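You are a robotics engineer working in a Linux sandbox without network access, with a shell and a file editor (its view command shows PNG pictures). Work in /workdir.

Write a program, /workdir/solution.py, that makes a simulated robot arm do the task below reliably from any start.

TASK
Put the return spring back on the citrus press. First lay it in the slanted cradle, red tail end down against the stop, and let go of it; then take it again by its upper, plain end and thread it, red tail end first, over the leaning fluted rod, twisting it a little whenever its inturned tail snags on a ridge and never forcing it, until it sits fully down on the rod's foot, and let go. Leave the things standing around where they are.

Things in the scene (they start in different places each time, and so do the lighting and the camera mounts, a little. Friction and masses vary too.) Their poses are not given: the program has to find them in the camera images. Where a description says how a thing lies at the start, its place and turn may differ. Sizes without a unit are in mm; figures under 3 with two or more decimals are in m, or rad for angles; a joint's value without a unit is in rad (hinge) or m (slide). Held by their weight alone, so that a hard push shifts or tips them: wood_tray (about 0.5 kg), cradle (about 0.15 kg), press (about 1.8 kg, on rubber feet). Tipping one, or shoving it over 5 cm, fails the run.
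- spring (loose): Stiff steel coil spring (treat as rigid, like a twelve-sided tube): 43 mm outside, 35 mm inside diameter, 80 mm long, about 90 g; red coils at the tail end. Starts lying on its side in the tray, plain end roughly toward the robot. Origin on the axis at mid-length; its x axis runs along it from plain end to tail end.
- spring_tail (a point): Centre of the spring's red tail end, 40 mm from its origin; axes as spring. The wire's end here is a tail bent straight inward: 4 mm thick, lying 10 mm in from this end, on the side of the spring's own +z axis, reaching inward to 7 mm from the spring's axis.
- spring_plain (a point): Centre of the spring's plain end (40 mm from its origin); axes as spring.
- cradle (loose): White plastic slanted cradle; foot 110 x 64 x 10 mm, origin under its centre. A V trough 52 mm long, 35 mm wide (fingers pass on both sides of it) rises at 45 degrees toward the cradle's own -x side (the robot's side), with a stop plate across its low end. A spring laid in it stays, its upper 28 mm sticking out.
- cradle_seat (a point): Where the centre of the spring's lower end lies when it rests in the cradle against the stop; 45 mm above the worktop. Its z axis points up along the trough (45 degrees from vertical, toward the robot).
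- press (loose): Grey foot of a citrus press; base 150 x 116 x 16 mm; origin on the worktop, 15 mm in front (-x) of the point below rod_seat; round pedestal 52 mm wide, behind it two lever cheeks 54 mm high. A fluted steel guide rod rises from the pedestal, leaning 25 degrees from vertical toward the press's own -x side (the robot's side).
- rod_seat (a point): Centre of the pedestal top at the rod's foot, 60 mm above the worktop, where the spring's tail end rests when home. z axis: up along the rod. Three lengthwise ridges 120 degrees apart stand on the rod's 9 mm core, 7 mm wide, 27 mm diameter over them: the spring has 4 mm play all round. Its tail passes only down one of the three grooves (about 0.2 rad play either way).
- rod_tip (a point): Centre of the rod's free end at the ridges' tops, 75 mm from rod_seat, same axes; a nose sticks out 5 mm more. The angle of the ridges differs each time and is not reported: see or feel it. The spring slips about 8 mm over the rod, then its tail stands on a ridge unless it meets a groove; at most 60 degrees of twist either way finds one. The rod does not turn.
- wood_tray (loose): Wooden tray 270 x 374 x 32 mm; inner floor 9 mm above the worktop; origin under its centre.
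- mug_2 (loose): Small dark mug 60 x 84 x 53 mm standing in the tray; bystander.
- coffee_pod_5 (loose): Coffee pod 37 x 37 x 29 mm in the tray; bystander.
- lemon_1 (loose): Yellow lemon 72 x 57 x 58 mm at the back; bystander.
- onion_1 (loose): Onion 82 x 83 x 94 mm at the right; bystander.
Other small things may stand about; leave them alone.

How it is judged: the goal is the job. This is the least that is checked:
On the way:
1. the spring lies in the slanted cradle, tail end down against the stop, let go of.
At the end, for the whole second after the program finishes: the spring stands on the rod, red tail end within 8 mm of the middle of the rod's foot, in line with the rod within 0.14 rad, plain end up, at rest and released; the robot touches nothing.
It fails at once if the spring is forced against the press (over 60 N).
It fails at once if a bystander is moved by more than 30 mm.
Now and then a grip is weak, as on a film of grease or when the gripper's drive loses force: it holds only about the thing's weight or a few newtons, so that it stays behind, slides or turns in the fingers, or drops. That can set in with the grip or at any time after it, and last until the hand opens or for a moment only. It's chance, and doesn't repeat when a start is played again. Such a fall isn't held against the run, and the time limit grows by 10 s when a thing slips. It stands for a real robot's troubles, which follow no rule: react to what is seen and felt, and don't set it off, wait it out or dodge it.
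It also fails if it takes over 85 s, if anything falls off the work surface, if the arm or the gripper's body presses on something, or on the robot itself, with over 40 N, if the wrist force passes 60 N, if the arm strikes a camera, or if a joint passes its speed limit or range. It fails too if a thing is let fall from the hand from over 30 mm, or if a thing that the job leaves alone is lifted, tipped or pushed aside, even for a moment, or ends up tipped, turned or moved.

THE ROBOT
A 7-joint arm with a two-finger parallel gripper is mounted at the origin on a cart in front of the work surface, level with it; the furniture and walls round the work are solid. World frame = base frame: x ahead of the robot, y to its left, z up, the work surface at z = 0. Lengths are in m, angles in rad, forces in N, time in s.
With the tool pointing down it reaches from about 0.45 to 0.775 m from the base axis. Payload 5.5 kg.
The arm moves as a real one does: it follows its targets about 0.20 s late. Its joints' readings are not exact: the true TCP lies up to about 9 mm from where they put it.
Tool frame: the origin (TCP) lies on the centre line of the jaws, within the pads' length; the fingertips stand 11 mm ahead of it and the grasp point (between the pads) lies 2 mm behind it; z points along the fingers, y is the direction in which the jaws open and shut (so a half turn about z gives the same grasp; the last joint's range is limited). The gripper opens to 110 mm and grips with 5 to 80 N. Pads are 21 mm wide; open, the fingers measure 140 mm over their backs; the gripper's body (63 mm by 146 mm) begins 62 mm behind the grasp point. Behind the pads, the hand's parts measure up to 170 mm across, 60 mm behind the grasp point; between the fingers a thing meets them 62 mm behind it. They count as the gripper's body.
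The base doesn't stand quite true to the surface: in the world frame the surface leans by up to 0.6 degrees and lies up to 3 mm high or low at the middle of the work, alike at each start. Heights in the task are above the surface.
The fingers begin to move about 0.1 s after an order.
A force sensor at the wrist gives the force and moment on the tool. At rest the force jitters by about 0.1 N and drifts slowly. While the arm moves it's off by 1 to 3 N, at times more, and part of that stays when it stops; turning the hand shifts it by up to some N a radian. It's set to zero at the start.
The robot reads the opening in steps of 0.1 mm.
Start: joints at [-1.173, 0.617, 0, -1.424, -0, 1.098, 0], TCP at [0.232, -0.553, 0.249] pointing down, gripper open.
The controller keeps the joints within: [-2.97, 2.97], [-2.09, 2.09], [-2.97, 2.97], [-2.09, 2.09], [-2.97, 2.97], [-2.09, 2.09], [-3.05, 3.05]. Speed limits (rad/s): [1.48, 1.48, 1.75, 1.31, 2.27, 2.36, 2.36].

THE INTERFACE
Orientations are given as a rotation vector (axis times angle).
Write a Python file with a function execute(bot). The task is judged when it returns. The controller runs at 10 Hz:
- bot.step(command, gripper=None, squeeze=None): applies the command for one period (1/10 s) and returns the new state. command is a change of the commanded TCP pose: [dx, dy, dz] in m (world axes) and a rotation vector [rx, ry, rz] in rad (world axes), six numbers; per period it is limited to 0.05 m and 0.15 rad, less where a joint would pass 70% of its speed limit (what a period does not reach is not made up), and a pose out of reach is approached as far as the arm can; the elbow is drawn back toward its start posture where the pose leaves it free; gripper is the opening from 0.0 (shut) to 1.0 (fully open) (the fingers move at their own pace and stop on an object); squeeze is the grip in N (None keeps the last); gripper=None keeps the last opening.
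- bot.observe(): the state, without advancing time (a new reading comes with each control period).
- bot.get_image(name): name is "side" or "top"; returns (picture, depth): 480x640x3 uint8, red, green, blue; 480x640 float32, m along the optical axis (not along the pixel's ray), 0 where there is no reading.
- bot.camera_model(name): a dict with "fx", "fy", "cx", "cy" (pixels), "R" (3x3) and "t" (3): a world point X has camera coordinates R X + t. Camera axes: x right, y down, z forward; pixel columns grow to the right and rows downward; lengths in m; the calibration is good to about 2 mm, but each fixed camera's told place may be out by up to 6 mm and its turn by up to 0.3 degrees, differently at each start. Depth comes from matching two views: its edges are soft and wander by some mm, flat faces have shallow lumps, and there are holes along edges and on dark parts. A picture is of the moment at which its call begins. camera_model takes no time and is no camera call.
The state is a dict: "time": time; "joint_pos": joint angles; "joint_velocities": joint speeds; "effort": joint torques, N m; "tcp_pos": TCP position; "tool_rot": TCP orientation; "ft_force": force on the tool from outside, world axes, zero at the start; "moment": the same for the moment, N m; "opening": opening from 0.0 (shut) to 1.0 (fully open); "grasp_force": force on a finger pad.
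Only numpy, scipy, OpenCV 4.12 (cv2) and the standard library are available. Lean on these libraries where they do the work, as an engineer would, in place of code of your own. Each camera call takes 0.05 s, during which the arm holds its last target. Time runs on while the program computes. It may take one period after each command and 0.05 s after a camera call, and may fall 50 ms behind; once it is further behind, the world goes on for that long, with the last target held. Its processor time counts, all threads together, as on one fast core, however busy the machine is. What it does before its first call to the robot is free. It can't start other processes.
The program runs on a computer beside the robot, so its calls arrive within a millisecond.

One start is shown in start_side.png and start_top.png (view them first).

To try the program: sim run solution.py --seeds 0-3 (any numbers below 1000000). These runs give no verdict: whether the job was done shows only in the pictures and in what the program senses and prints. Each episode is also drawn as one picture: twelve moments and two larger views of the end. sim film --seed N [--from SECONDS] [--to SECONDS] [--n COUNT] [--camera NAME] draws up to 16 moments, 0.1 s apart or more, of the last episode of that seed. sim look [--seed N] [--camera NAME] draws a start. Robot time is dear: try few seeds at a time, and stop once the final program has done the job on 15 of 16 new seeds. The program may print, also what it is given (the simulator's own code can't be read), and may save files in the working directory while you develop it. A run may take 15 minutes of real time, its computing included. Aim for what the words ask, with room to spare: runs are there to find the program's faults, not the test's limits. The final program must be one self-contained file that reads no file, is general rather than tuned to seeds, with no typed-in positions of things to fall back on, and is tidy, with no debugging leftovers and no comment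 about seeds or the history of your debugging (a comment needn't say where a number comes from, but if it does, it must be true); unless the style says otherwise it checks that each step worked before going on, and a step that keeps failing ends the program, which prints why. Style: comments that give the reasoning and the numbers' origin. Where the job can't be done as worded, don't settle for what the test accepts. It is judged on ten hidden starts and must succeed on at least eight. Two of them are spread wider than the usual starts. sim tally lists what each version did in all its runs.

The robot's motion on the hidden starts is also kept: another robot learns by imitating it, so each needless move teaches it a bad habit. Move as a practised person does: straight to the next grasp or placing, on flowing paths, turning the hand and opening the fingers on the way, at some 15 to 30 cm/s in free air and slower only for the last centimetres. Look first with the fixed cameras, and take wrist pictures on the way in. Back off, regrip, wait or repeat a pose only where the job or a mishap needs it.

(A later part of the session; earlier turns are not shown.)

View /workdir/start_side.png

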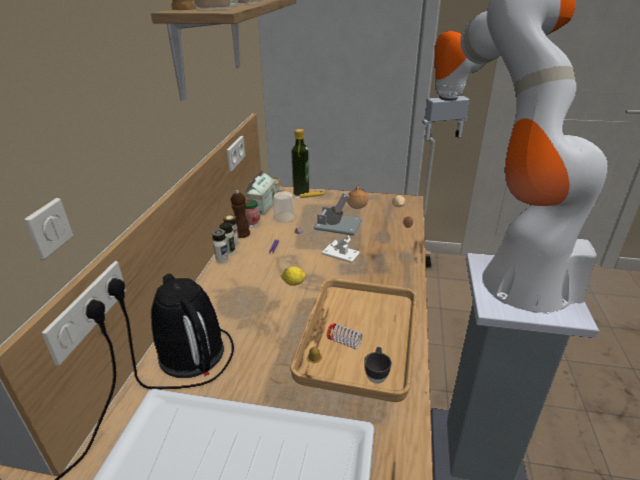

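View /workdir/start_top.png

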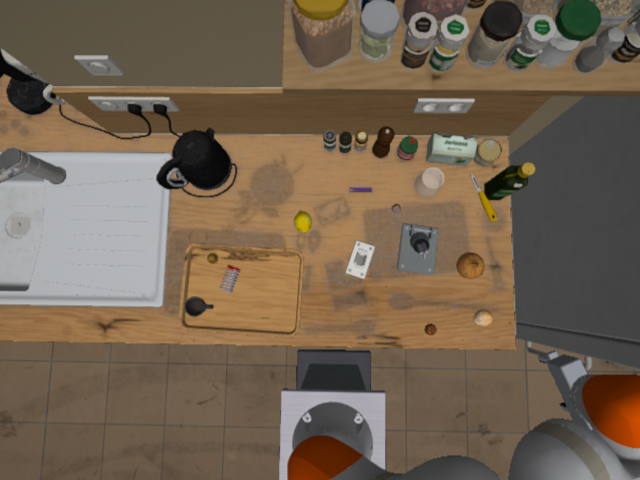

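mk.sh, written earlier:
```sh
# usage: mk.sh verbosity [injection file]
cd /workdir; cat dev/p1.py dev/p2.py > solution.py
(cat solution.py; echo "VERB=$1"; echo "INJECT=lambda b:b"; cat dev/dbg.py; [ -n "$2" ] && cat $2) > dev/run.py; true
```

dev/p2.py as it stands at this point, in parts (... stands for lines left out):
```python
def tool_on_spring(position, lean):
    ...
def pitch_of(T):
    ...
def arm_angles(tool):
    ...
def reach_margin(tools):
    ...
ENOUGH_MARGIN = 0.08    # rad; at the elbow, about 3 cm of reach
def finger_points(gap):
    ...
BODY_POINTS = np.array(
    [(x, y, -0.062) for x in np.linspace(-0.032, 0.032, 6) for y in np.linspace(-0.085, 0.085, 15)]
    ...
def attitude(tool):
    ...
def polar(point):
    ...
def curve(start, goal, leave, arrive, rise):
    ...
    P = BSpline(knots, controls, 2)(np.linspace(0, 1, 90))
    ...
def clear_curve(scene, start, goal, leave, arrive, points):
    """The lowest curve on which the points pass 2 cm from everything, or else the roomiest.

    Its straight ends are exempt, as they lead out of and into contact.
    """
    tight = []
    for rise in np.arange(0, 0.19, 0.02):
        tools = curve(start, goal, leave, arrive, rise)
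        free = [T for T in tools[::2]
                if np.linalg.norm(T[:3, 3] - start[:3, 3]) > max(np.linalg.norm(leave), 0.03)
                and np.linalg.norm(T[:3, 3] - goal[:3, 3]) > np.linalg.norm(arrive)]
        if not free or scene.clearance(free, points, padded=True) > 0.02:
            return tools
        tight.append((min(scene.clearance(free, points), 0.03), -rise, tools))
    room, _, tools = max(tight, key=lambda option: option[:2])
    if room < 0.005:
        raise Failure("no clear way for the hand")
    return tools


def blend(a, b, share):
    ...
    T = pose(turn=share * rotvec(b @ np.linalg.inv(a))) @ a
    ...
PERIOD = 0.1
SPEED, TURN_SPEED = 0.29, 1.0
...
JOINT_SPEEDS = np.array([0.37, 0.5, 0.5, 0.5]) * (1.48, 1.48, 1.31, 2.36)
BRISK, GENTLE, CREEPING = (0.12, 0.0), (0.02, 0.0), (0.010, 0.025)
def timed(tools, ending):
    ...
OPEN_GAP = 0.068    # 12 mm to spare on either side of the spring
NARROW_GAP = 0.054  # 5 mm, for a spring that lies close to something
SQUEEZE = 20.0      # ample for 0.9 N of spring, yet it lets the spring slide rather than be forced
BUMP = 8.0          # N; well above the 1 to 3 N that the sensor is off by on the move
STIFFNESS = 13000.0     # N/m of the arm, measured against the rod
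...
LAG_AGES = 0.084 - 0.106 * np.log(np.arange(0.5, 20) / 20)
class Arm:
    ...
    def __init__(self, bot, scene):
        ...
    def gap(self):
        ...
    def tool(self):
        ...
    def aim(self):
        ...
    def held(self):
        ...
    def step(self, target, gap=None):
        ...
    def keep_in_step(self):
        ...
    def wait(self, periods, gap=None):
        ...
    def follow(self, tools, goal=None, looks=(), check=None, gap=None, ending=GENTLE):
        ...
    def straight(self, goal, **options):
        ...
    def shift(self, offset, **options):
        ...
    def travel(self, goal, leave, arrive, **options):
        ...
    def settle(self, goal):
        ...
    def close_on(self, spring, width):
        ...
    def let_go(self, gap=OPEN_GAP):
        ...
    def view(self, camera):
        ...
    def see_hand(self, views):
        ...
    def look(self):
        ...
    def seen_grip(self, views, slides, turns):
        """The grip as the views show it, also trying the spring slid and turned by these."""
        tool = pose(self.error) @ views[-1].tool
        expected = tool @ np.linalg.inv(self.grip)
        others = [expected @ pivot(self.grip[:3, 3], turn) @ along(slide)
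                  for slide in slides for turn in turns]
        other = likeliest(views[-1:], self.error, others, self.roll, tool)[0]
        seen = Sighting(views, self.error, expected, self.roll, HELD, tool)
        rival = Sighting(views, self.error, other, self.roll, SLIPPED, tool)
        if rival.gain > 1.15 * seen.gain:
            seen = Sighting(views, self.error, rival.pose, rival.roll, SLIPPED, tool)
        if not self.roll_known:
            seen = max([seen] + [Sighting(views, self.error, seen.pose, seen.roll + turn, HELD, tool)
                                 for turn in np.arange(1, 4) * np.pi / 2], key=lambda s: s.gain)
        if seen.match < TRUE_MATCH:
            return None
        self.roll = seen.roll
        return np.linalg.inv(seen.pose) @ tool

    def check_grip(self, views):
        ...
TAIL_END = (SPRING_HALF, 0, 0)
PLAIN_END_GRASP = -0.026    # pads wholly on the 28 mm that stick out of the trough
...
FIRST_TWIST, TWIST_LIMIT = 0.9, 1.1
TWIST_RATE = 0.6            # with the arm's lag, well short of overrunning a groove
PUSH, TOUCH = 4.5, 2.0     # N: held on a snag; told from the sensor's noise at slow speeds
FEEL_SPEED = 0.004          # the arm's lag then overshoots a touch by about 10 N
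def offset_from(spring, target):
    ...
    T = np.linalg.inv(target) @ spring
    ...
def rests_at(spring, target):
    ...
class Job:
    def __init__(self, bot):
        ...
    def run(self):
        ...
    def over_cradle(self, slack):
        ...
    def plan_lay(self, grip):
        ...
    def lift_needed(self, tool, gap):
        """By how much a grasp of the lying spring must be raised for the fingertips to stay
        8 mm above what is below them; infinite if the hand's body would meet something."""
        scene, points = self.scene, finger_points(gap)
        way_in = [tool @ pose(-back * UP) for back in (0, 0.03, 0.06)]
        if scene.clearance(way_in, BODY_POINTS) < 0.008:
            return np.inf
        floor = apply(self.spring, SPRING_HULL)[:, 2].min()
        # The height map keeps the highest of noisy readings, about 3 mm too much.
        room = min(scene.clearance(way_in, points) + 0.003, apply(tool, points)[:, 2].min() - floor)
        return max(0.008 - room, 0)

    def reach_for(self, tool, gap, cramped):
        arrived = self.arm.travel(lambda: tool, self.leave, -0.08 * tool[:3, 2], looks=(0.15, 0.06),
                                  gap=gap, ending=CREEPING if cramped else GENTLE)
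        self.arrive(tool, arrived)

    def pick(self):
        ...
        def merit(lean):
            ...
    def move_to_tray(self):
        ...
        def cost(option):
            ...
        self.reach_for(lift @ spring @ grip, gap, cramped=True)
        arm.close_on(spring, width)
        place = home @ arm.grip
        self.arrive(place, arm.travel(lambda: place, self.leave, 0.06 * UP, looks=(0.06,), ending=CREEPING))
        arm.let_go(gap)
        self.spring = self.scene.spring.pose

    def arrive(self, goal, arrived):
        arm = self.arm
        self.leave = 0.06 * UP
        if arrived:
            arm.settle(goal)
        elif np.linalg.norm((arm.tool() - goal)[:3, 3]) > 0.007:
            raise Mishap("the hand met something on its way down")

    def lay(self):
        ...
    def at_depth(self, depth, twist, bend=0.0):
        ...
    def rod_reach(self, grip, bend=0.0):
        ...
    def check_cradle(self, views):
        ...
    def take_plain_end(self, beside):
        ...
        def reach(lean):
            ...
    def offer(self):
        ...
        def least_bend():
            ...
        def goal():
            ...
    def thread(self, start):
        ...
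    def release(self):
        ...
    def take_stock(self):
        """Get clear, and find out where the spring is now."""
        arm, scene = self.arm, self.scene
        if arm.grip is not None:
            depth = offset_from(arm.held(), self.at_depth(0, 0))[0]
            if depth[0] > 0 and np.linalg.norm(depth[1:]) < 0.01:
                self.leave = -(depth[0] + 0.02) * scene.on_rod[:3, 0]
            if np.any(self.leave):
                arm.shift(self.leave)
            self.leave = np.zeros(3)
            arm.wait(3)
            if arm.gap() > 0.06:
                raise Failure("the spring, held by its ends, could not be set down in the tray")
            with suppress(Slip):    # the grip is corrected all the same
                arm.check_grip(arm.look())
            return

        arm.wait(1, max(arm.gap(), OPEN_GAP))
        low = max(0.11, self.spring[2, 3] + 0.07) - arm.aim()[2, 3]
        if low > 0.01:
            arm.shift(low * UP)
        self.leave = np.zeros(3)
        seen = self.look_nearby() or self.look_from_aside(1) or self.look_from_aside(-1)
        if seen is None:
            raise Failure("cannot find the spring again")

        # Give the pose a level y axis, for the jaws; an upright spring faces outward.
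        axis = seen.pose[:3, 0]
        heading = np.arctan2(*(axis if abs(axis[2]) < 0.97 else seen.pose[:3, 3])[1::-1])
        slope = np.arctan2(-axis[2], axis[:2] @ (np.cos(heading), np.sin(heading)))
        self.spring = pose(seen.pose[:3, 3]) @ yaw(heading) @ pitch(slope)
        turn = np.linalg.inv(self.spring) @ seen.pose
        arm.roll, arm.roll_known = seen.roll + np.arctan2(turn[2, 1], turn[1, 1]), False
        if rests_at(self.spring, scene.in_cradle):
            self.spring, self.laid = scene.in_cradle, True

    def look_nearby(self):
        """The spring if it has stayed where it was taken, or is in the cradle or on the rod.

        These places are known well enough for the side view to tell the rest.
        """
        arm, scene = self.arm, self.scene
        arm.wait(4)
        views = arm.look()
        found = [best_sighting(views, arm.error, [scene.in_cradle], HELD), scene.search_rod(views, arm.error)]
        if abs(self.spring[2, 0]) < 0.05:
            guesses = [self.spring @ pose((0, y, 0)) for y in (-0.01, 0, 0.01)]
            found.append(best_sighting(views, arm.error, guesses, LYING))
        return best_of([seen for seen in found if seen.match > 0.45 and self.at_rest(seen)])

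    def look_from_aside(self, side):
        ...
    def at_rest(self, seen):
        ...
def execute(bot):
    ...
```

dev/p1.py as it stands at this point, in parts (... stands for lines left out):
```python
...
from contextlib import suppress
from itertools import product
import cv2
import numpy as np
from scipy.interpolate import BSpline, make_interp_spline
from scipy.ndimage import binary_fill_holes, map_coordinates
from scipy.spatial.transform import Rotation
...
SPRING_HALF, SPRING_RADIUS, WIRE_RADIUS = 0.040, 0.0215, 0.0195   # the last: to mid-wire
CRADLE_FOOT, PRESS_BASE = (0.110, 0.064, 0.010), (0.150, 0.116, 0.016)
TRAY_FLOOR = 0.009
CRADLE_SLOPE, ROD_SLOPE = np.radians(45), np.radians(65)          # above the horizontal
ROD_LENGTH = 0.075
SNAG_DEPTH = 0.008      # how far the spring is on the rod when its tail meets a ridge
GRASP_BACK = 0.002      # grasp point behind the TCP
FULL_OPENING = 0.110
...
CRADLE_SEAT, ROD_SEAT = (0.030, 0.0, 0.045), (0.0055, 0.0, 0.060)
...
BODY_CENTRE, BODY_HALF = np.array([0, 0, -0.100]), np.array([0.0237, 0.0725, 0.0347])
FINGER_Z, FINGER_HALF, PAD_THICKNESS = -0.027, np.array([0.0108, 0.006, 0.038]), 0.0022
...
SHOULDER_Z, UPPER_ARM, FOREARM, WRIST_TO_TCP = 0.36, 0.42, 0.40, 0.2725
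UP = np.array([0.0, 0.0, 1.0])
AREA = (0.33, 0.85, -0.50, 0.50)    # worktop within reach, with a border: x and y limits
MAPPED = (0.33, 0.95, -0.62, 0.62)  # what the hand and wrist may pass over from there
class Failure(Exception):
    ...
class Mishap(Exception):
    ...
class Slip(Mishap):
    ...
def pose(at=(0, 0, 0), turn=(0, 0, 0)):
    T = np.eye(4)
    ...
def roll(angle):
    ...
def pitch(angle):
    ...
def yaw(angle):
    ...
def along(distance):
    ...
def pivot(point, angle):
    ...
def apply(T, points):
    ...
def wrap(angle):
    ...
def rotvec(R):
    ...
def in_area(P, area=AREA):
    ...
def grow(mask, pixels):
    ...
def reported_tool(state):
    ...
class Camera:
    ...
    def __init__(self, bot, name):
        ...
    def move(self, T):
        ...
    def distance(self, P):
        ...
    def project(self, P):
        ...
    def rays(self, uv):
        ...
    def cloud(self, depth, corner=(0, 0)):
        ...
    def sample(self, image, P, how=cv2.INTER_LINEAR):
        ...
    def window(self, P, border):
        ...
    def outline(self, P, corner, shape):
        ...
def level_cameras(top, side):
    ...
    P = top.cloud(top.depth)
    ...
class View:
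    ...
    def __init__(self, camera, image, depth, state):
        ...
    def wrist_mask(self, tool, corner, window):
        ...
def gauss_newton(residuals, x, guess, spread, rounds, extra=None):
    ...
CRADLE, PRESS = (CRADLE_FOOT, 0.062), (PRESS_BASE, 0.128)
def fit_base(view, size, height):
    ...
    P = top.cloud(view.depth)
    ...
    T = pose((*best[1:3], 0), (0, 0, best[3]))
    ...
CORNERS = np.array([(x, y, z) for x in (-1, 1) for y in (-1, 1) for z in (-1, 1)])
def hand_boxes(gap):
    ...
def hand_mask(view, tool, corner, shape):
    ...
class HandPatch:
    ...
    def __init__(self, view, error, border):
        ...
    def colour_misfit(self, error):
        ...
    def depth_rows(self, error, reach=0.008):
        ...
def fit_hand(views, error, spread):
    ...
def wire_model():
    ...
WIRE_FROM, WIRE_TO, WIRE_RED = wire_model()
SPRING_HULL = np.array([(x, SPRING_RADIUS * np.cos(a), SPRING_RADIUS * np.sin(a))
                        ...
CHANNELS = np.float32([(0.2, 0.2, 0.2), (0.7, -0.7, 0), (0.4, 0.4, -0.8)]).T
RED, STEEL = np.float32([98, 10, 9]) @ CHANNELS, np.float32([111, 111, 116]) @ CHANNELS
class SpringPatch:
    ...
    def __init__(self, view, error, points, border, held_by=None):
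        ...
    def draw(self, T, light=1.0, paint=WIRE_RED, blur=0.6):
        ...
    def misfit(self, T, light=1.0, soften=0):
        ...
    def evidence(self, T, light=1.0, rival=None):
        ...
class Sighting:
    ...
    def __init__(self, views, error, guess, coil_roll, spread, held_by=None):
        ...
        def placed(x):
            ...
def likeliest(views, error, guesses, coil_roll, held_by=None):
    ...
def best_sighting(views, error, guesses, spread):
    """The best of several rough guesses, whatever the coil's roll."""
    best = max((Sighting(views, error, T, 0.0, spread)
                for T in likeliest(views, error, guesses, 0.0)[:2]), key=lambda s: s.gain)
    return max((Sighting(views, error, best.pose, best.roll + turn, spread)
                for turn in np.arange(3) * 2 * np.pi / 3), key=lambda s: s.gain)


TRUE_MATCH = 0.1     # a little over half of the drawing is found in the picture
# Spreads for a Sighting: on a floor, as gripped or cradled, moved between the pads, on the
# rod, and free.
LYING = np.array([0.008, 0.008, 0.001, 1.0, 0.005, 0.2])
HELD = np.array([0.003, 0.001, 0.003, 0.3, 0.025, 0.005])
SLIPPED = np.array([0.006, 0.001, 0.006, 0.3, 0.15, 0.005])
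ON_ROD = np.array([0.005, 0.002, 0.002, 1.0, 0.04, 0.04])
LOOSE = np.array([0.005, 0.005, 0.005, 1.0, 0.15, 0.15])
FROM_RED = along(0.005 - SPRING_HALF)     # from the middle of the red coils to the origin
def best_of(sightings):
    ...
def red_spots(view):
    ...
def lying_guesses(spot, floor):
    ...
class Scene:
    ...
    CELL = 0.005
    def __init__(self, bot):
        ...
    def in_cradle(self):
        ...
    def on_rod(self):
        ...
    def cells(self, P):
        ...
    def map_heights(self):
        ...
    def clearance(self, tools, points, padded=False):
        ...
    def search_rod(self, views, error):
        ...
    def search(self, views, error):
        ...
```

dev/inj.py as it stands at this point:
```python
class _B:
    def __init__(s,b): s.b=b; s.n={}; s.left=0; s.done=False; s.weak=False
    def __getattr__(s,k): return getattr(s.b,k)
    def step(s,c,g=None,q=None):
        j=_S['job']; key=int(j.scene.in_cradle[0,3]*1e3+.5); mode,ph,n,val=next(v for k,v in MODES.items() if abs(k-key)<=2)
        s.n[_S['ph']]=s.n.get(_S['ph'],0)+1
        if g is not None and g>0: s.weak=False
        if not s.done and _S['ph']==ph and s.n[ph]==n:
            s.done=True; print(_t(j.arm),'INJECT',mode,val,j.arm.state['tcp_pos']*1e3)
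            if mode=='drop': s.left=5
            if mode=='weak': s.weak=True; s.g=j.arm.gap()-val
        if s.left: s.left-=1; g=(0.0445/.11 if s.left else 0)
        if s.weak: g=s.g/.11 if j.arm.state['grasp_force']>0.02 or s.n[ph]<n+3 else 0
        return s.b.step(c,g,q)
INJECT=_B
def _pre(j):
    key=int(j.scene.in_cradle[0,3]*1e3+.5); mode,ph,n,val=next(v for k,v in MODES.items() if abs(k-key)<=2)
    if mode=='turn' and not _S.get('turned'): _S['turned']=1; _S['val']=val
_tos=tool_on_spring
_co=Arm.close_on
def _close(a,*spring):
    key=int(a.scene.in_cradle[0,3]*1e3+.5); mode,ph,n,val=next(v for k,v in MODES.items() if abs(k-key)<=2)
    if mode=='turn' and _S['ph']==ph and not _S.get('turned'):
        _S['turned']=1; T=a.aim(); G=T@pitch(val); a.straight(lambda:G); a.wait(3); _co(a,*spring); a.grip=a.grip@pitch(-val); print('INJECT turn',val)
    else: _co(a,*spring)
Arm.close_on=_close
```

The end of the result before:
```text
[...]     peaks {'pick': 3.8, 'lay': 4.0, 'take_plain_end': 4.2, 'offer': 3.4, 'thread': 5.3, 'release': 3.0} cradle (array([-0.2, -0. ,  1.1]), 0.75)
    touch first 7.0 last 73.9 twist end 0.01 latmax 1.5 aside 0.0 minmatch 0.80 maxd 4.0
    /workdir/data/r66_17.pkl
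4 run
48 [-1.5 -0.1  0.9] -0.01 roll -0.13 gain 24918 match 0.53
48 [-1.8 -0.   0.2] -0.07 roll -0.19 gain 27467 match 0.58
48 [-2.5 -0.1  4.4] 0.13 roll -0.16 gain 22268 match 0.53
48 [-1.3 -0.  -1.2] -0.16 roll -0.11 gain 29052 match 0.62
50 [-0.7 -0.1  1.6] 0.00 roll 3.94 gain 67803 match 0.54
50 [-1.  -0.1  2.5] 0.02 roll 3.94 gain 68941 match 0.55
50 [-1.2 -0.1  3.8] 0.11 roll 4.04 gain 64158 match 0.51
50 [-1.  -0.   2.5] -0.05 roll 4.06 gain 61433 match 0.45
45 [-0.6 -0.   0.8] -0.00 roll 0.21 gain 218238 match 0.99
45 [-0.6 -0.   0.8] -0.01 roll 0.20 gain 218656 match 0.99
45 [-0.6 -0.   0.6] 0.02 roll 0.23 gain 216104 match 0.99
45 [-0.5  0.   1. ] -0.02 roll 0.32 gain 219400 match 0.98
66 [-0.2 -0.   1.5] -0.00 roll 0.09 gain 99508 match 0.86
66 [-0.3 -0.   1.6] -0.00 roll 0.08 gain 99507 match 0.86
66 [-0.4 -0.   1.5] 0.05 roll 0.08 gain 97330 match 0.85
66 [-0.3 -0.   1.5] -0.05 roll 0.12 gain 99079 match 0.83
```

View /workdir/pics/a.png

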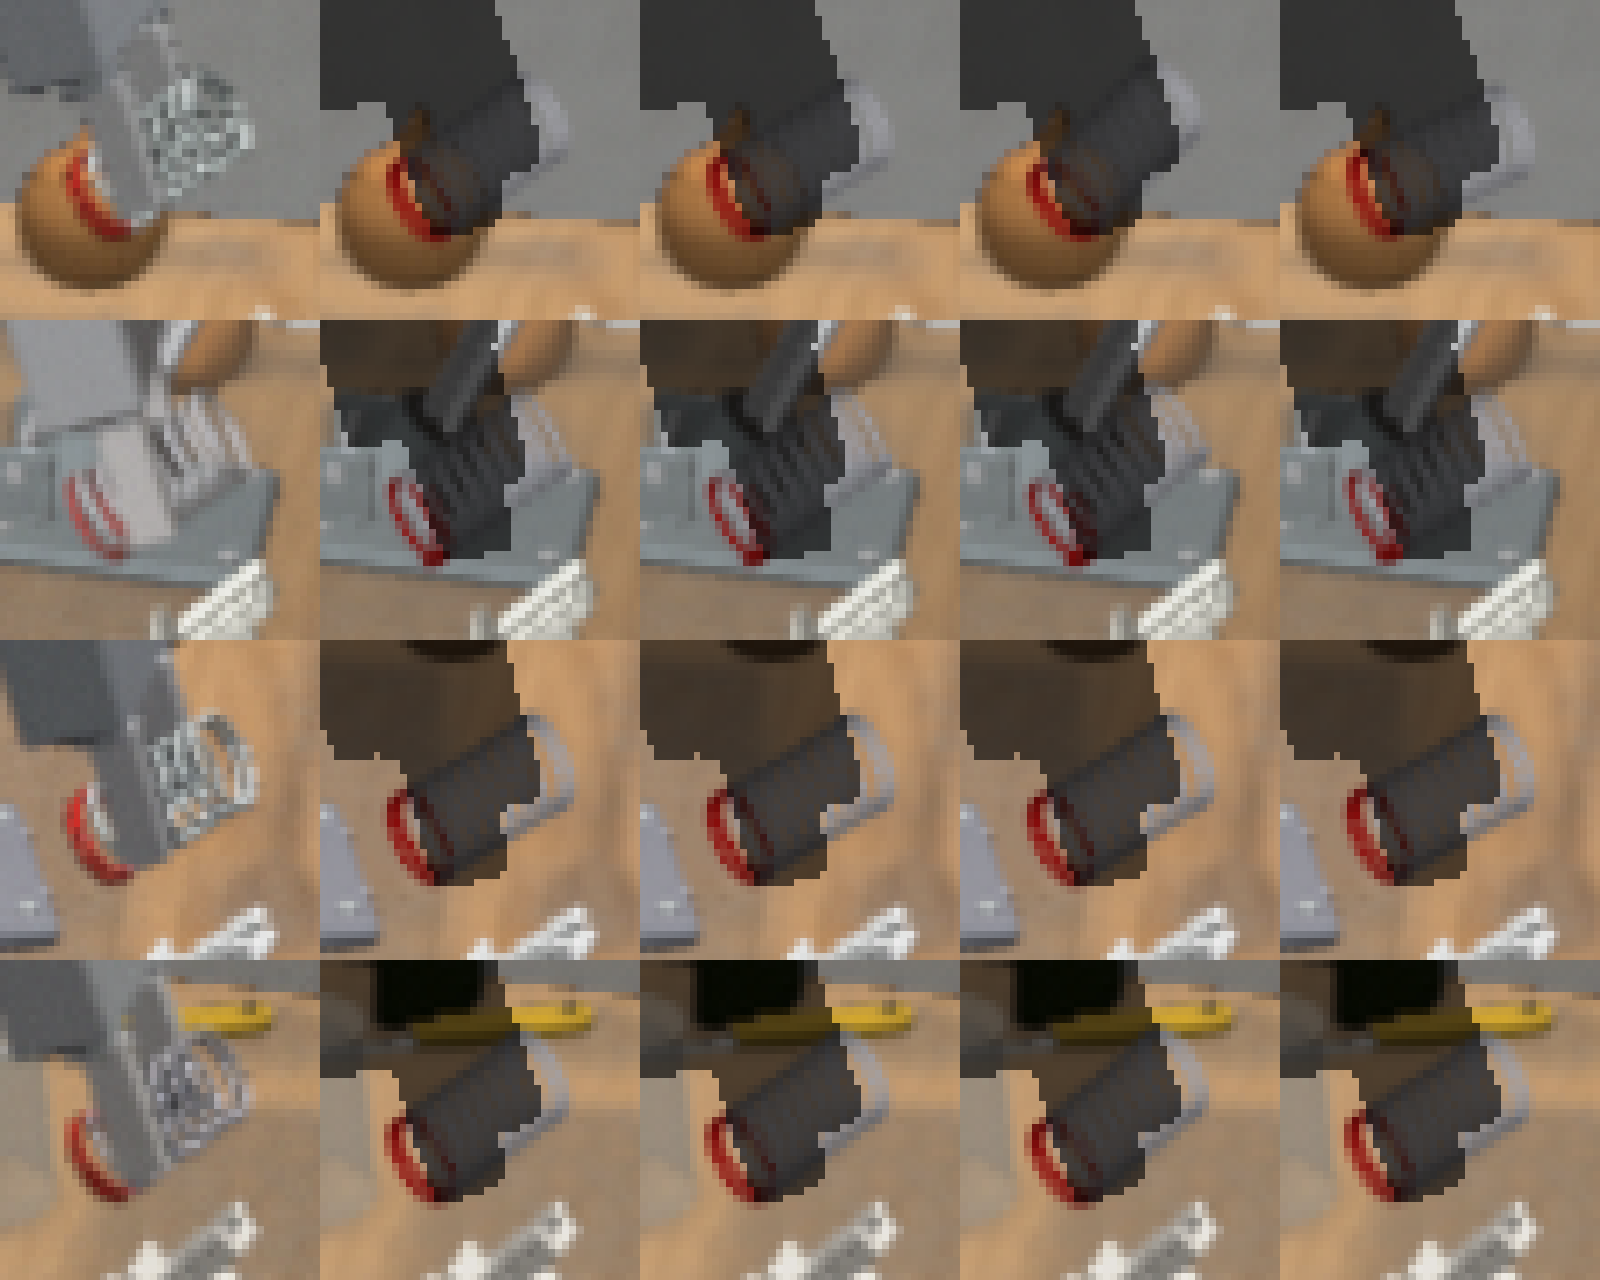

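```bash
cd /workdir; python3 - <<'E'
s=open('dev/p2.py').read()
def rep(a,b):
    global s
    assert a in s,a
    s=s.replace(a,b)
rep("        if rival.gain > 1.15 * seen.gain:\n","        # Grey on grey shows little, and small gains there are chance: hence the fixed part.\n        if rival.gain > 1.15 * seen.gain + 6000:\n")
rep('''        arrived = self.arm.travel(lambda: tool, self.leave, -0.08 * tool[:3, 2], looks=(0.15, 0.06),
                                  gap=gap, ending=CREEPING if cramped else GENTLE)
        self.arrive(tool, arrived)
''','''        back = -0.07 * tool[:3, 2]
        arrived = self.arm.travel(lambda: tool, self.leave, back, looks=(0.15, 0.06), gap=gap,
                                  ending=CREEPING if cramped else GENTLE)
        self.arrive(tool, arrived, back if cramped else 0.06 * UP)
''')
rep('''    def arrive(self, goal, arrived):
        arm = self.arm
        self.leave = 0.06 * UP
''','''    def arrive(self, goal, arrived, leave=0.06 * UP):
        """End a move to a grasp or placing. A touch in the last millimetres does no harm."""
        arm, self.leave = self.arm, leave
''')
rep("seen.match > 0.45","seen.match > 0.3")
rep("back in (0, 0.03, 0.06)]","back in np.linspace(0, 0.07, 6)]")
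rep("    if room < 0.005:","    if room < 0.003:")
rep('''        low = max(0.11, self.spring[2, 3] + 0.07) - arm.aim()[2, 3]
        if low > 0.01:
            arm.shift(low * UP)
''','''        low = max(0.11, self.spring[2, 3] + 0.07) - arm.aim()[2, 3]
        if low > 0.01:
            arm.shift(-low * arm.aim()[:3, 2])
''')
open('dev/p2.py','w').write(s)
s=open('dev/p1.py').read()
rep("TRUE_MATCH = 0.1     # a little over half of the drawing is found in the picture","TRUE_MATCH = 0.0     # half of the drawing is found in the picture")
open('dev/p1.py','w').write(s)
E
cat dev/inj.py > dev/i.py; echo "MODES={503:('drop','offer',1,0),454:('weak','lay',1,-.00012),486:('drop','offer',9,0),665:('turn','take_plain_end',0,-.35),528:('weak','offer',1,-.00012),481:('drop','thread',12,0)}" >> dev/i.py
cat >> dev/i.py <<'E'
_rr=Job.rod_reach
def _rr2(j,grip,bend=0.):
    if _S.get('turned') and j.arm.grip is not None:
        h=_S.setdefault('h0',pitch_of(grip)); return _rr(j,grip,bend) if abs(wrap(pitch_of(grip)+bend-h))<.07 else -1
    return _rr(j,grip,bend)
Job.rod_reach=_rr2
_wrapm(Job,'offer',lambda j,r:print('offer',r))
E
sed -i 's/abs(k-key)<=2/abs(k-key)<=1/' dev/i.py
sh dev/mk.sh 0 dev/i.py;  sim run dev/run.py --seeds 11-14 | grep -v drawn; sim run dev/run.py --seeds 8 | grep -v drawn; sim run dev/run.py --seeds 6 | grep -v drawn
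```

```text
seed 11: ran (24.24 s, 0.84 s of it while the program computed)
  peaks (forces smoothed over 0.04 s; joint_speed as a share of its limit): {'wrist_N': 10.03, 'joint_speed': 0.59}
  printed:
    cradle [ 502.8 -151.2] rod [ 551.9 -300.7]
    10.82 INJECT drop 0 [ 487.5 -157.1   82.9]
    11.4 s: the spring has left the fingers
    nearby (array([ 503.3, -152.6,   73.8]), 0.61)
    offer (0.9, 0.0)
    rod [-0.5 -1.6 -1.5] 0.01 match 0.90
    The spring is on the rod's foot.
    pick@0.6 lay@5.7 take_plain_end@9.0 offer@10.8 take_stock@11.4 take_plain_end@12.4 offer@14.4 thread@16.9 release@21.7
    peaks {'pick': 4.5, 'lay': 3.9, 'take_plain_end': 4.3, 'offer': 3.7, 'take_stock': 2.3, 'thread': 11.0, 'release': 2.5} cradle (array([ 0.3, -0. ,  0.7]), 0.67)
    touch first 74.8 last 74.8 twist end 0.90 latmax 0.9 aside 0.0 minmatch 0.44 maxd 4.0
    /workdir/data/r50_15.pkl
seed 12: ran (20.5 s, 0.45 s of it while the program computed)
  peaks (forces smoothed over 0.04 s; joint_speed as a share of its limit): {'wrist_N': 8.36, 'joint_speed': 0.5}
  printed:
    cradle [453.5 -83. ] rod [ 602.9 -177. ]
     5.60 INJECT weak -0.00012 [603.1 206.1  24.3]
    offer (0.9, 0.0)
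    rod [-1.3  1.8 -0.3] 0.03 match 0.91
    The spring is on the rod's foot.
    pick@0.7 lay@5.6 take_plain_end@8.7 offer@10.2 thread@12.9 release@18.1
    peaks {'pick': 4.5, 'lay': 3.6, 'take_plain_end': 4.2, 'offer': 3.3, 'thread': 9.4, 'release': 1.8} cradle (array([-0. , -0. ,  1.1]), 0.81)
    touch first 7.4 last 73.2 twist end 0.16 latmax 1.6 aside 0.0 minmatch 0.74 maxd 1.0
    /workdir/data/r45_8.pkl
seed 13: ran (50.3 s, 1.65 s of it while the program computed)
  peaks (forces smoothed over 0.04 s; joint_speed as a share of its limit): {'wrist_N': 13.07, 'joint_speed': 0.53}
  printed:
    cradle [ 485.7 -305.3] rod [637.5 -64.3]
    12.72 INJECT drop 0 [ 500.3 -239.3  164.4]
    13.4 s: the spring has left the fingers
    rod [6.1 0.2 4.6] 0.04 match -0.23
    nearby None
    search (array([ 741.2, -278.8,   22.4]), array([-60.7, -79.5,   1. ]), 1.01)
    16.96 move_to_tray
    29.8 s: the spring lay too close to other things, and is back in the tray
    nearby (array([526.4, 294.9,  31.7]), 1.14)
    offer (0.9, 0.0)
    rod [ 0.3 -0.5 -4.1] 0.01 match 0.70
    The spring is on the rod's foot.
    pick@0.6 lay@5.8 take_plain_end@9.9 offer@11.9 take_stock@13.4 pick@17.0 take_stock@29.8 pick@31.4 lay@34.7 take_plain_end@38.9 offer@40.9 thread@43.5 release@47.8
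    peaks {'pick': 4.5, 'lay': 4.1, 'take_plain_end': 6.3, 'offer': 4.2, 'take_stock': 2.6, 'thread': 13.9, 'release': 3.5} cradle (array([-0.5, -0. ,  0.4]), 0.87)
    touch first 7.4 last 73.3 twist end 0.76 latmax 4.0 aside 0.8 minmatch -0.11 maxd 1.9
    /workdir/data/r48_30.pkl
seed 14: ran (25.67 s, 0.67 s of it while the program computed)
  peaks (forces smoothed over 0.04 s; joint_speed as a share of its limit): {'wrist_N': 15.32, 'joint_speed': 0.5}
  printed:
    cradle [ 664.8 -171.2] rod [462.8  51.1]
    INJECT turn -0.35
    15.0 s: the spring slid 1 mm and turned -0.36 rad
    offer (0.9, np.float64(0.2999999999999998))
    rod [-3.1  0.8 -0.8] 0.02 match 0.90
    The spring is on the rod's foot.
    pick@0.8 lay@6.0 take_plain_end@10.0 offer@13.4 thread@16.5 release@23.2
    peaks {'pick': 3.6, 'lay': 4.3, 'take_plain_end': 1.7, 'offer': 4.0, 'thread': 16.2, 'release': 4.0} cradle (array([-0.1, -0. ,  1.1]), 0.75)
    touch first 5.3 last 72.2 twist end -0.55 latmax 6.1 aside 6.0 minmatch 0.78 maxd 4.2
    /workdir/data/r66_17.pkl
4 run
seed 8: ran (20.69 s, 0.49 s of it while the program computed)
  peaks (forces smoothed over 0.04 s; joint_speed as a share of its limit): {'wrist_N': 3.79, 'joint_speed': 0.57}
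  printed:
    cradle [527.7 -68.6] rod [ 601.9 -364.6]
    10.81 INJECT weak -0.00012 [508.  -75.9  83.1]
    offer (0.9, 0.0)
    rod [-0.6  0.6 -1. ] 0.03 match 0.94
    The spring is on the rod's foot.
    pick@0.6 lay@5.7 take_plain_end@8.8 offer@10.8 thread@13.6 release@18.2
    peaks {'pick': 4.2, 'lay': 4.1, 'take_plain_end': 2.3, 'offer': 3.3, 'thread': 3.0, 'release': 2.9} cradle (array([-0.7,  0. , -0.1]), 0.79)
    touch first 6.6 last 73.8 twist end 0.53 latmax 1.5 aside 0.0 minmatch 0.42 maxd 2.2
    /workdir/data/r52_6.pkl
1 run
seed 6: ran (16.57 s, 0.47 s of it while the program computed)
  peaks (forces smoothed over 0.04 s; joint_speed as a share of its limit): {'wrist_N': 3.3, 'joint_speed': 0.6}
  printed:
    cradle [480.6 -70.9] rod [ 583.  -213.1]
    offer (0.9, 0.0)
    13.60 INJECT drop 0 [ 538.8 -216.8  171.4]
    14.2 s: the spring has left the fingers
    rod [-2.1 -1.2 -3.3] 0.01 match 0.85
    nearby (array([ 579. , -214. ,   96.6]), 0.85)
    The spring is on the rod's foot.
    pick@0.6 lay@5.5 take_plain_end@8.4 offer@10.2 thread@12.5 take_stock@14.2
    peaks {'pick': 3.7, 'lay': 3.9, 'take_plain_end': 3.2, 'offer': 3.4, 'thread': 1.0, 'take_stock': 0.8} cradle (array([ 0.4,  0. , -0.3]), 0.91)
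    touch first -99.0 last 9.0 twist end 0.90 latmax 0.8 aside 0.0 minmatch 0.94 maxd 2.1
    /workdir/data/r48_7.pkl
1 run
```

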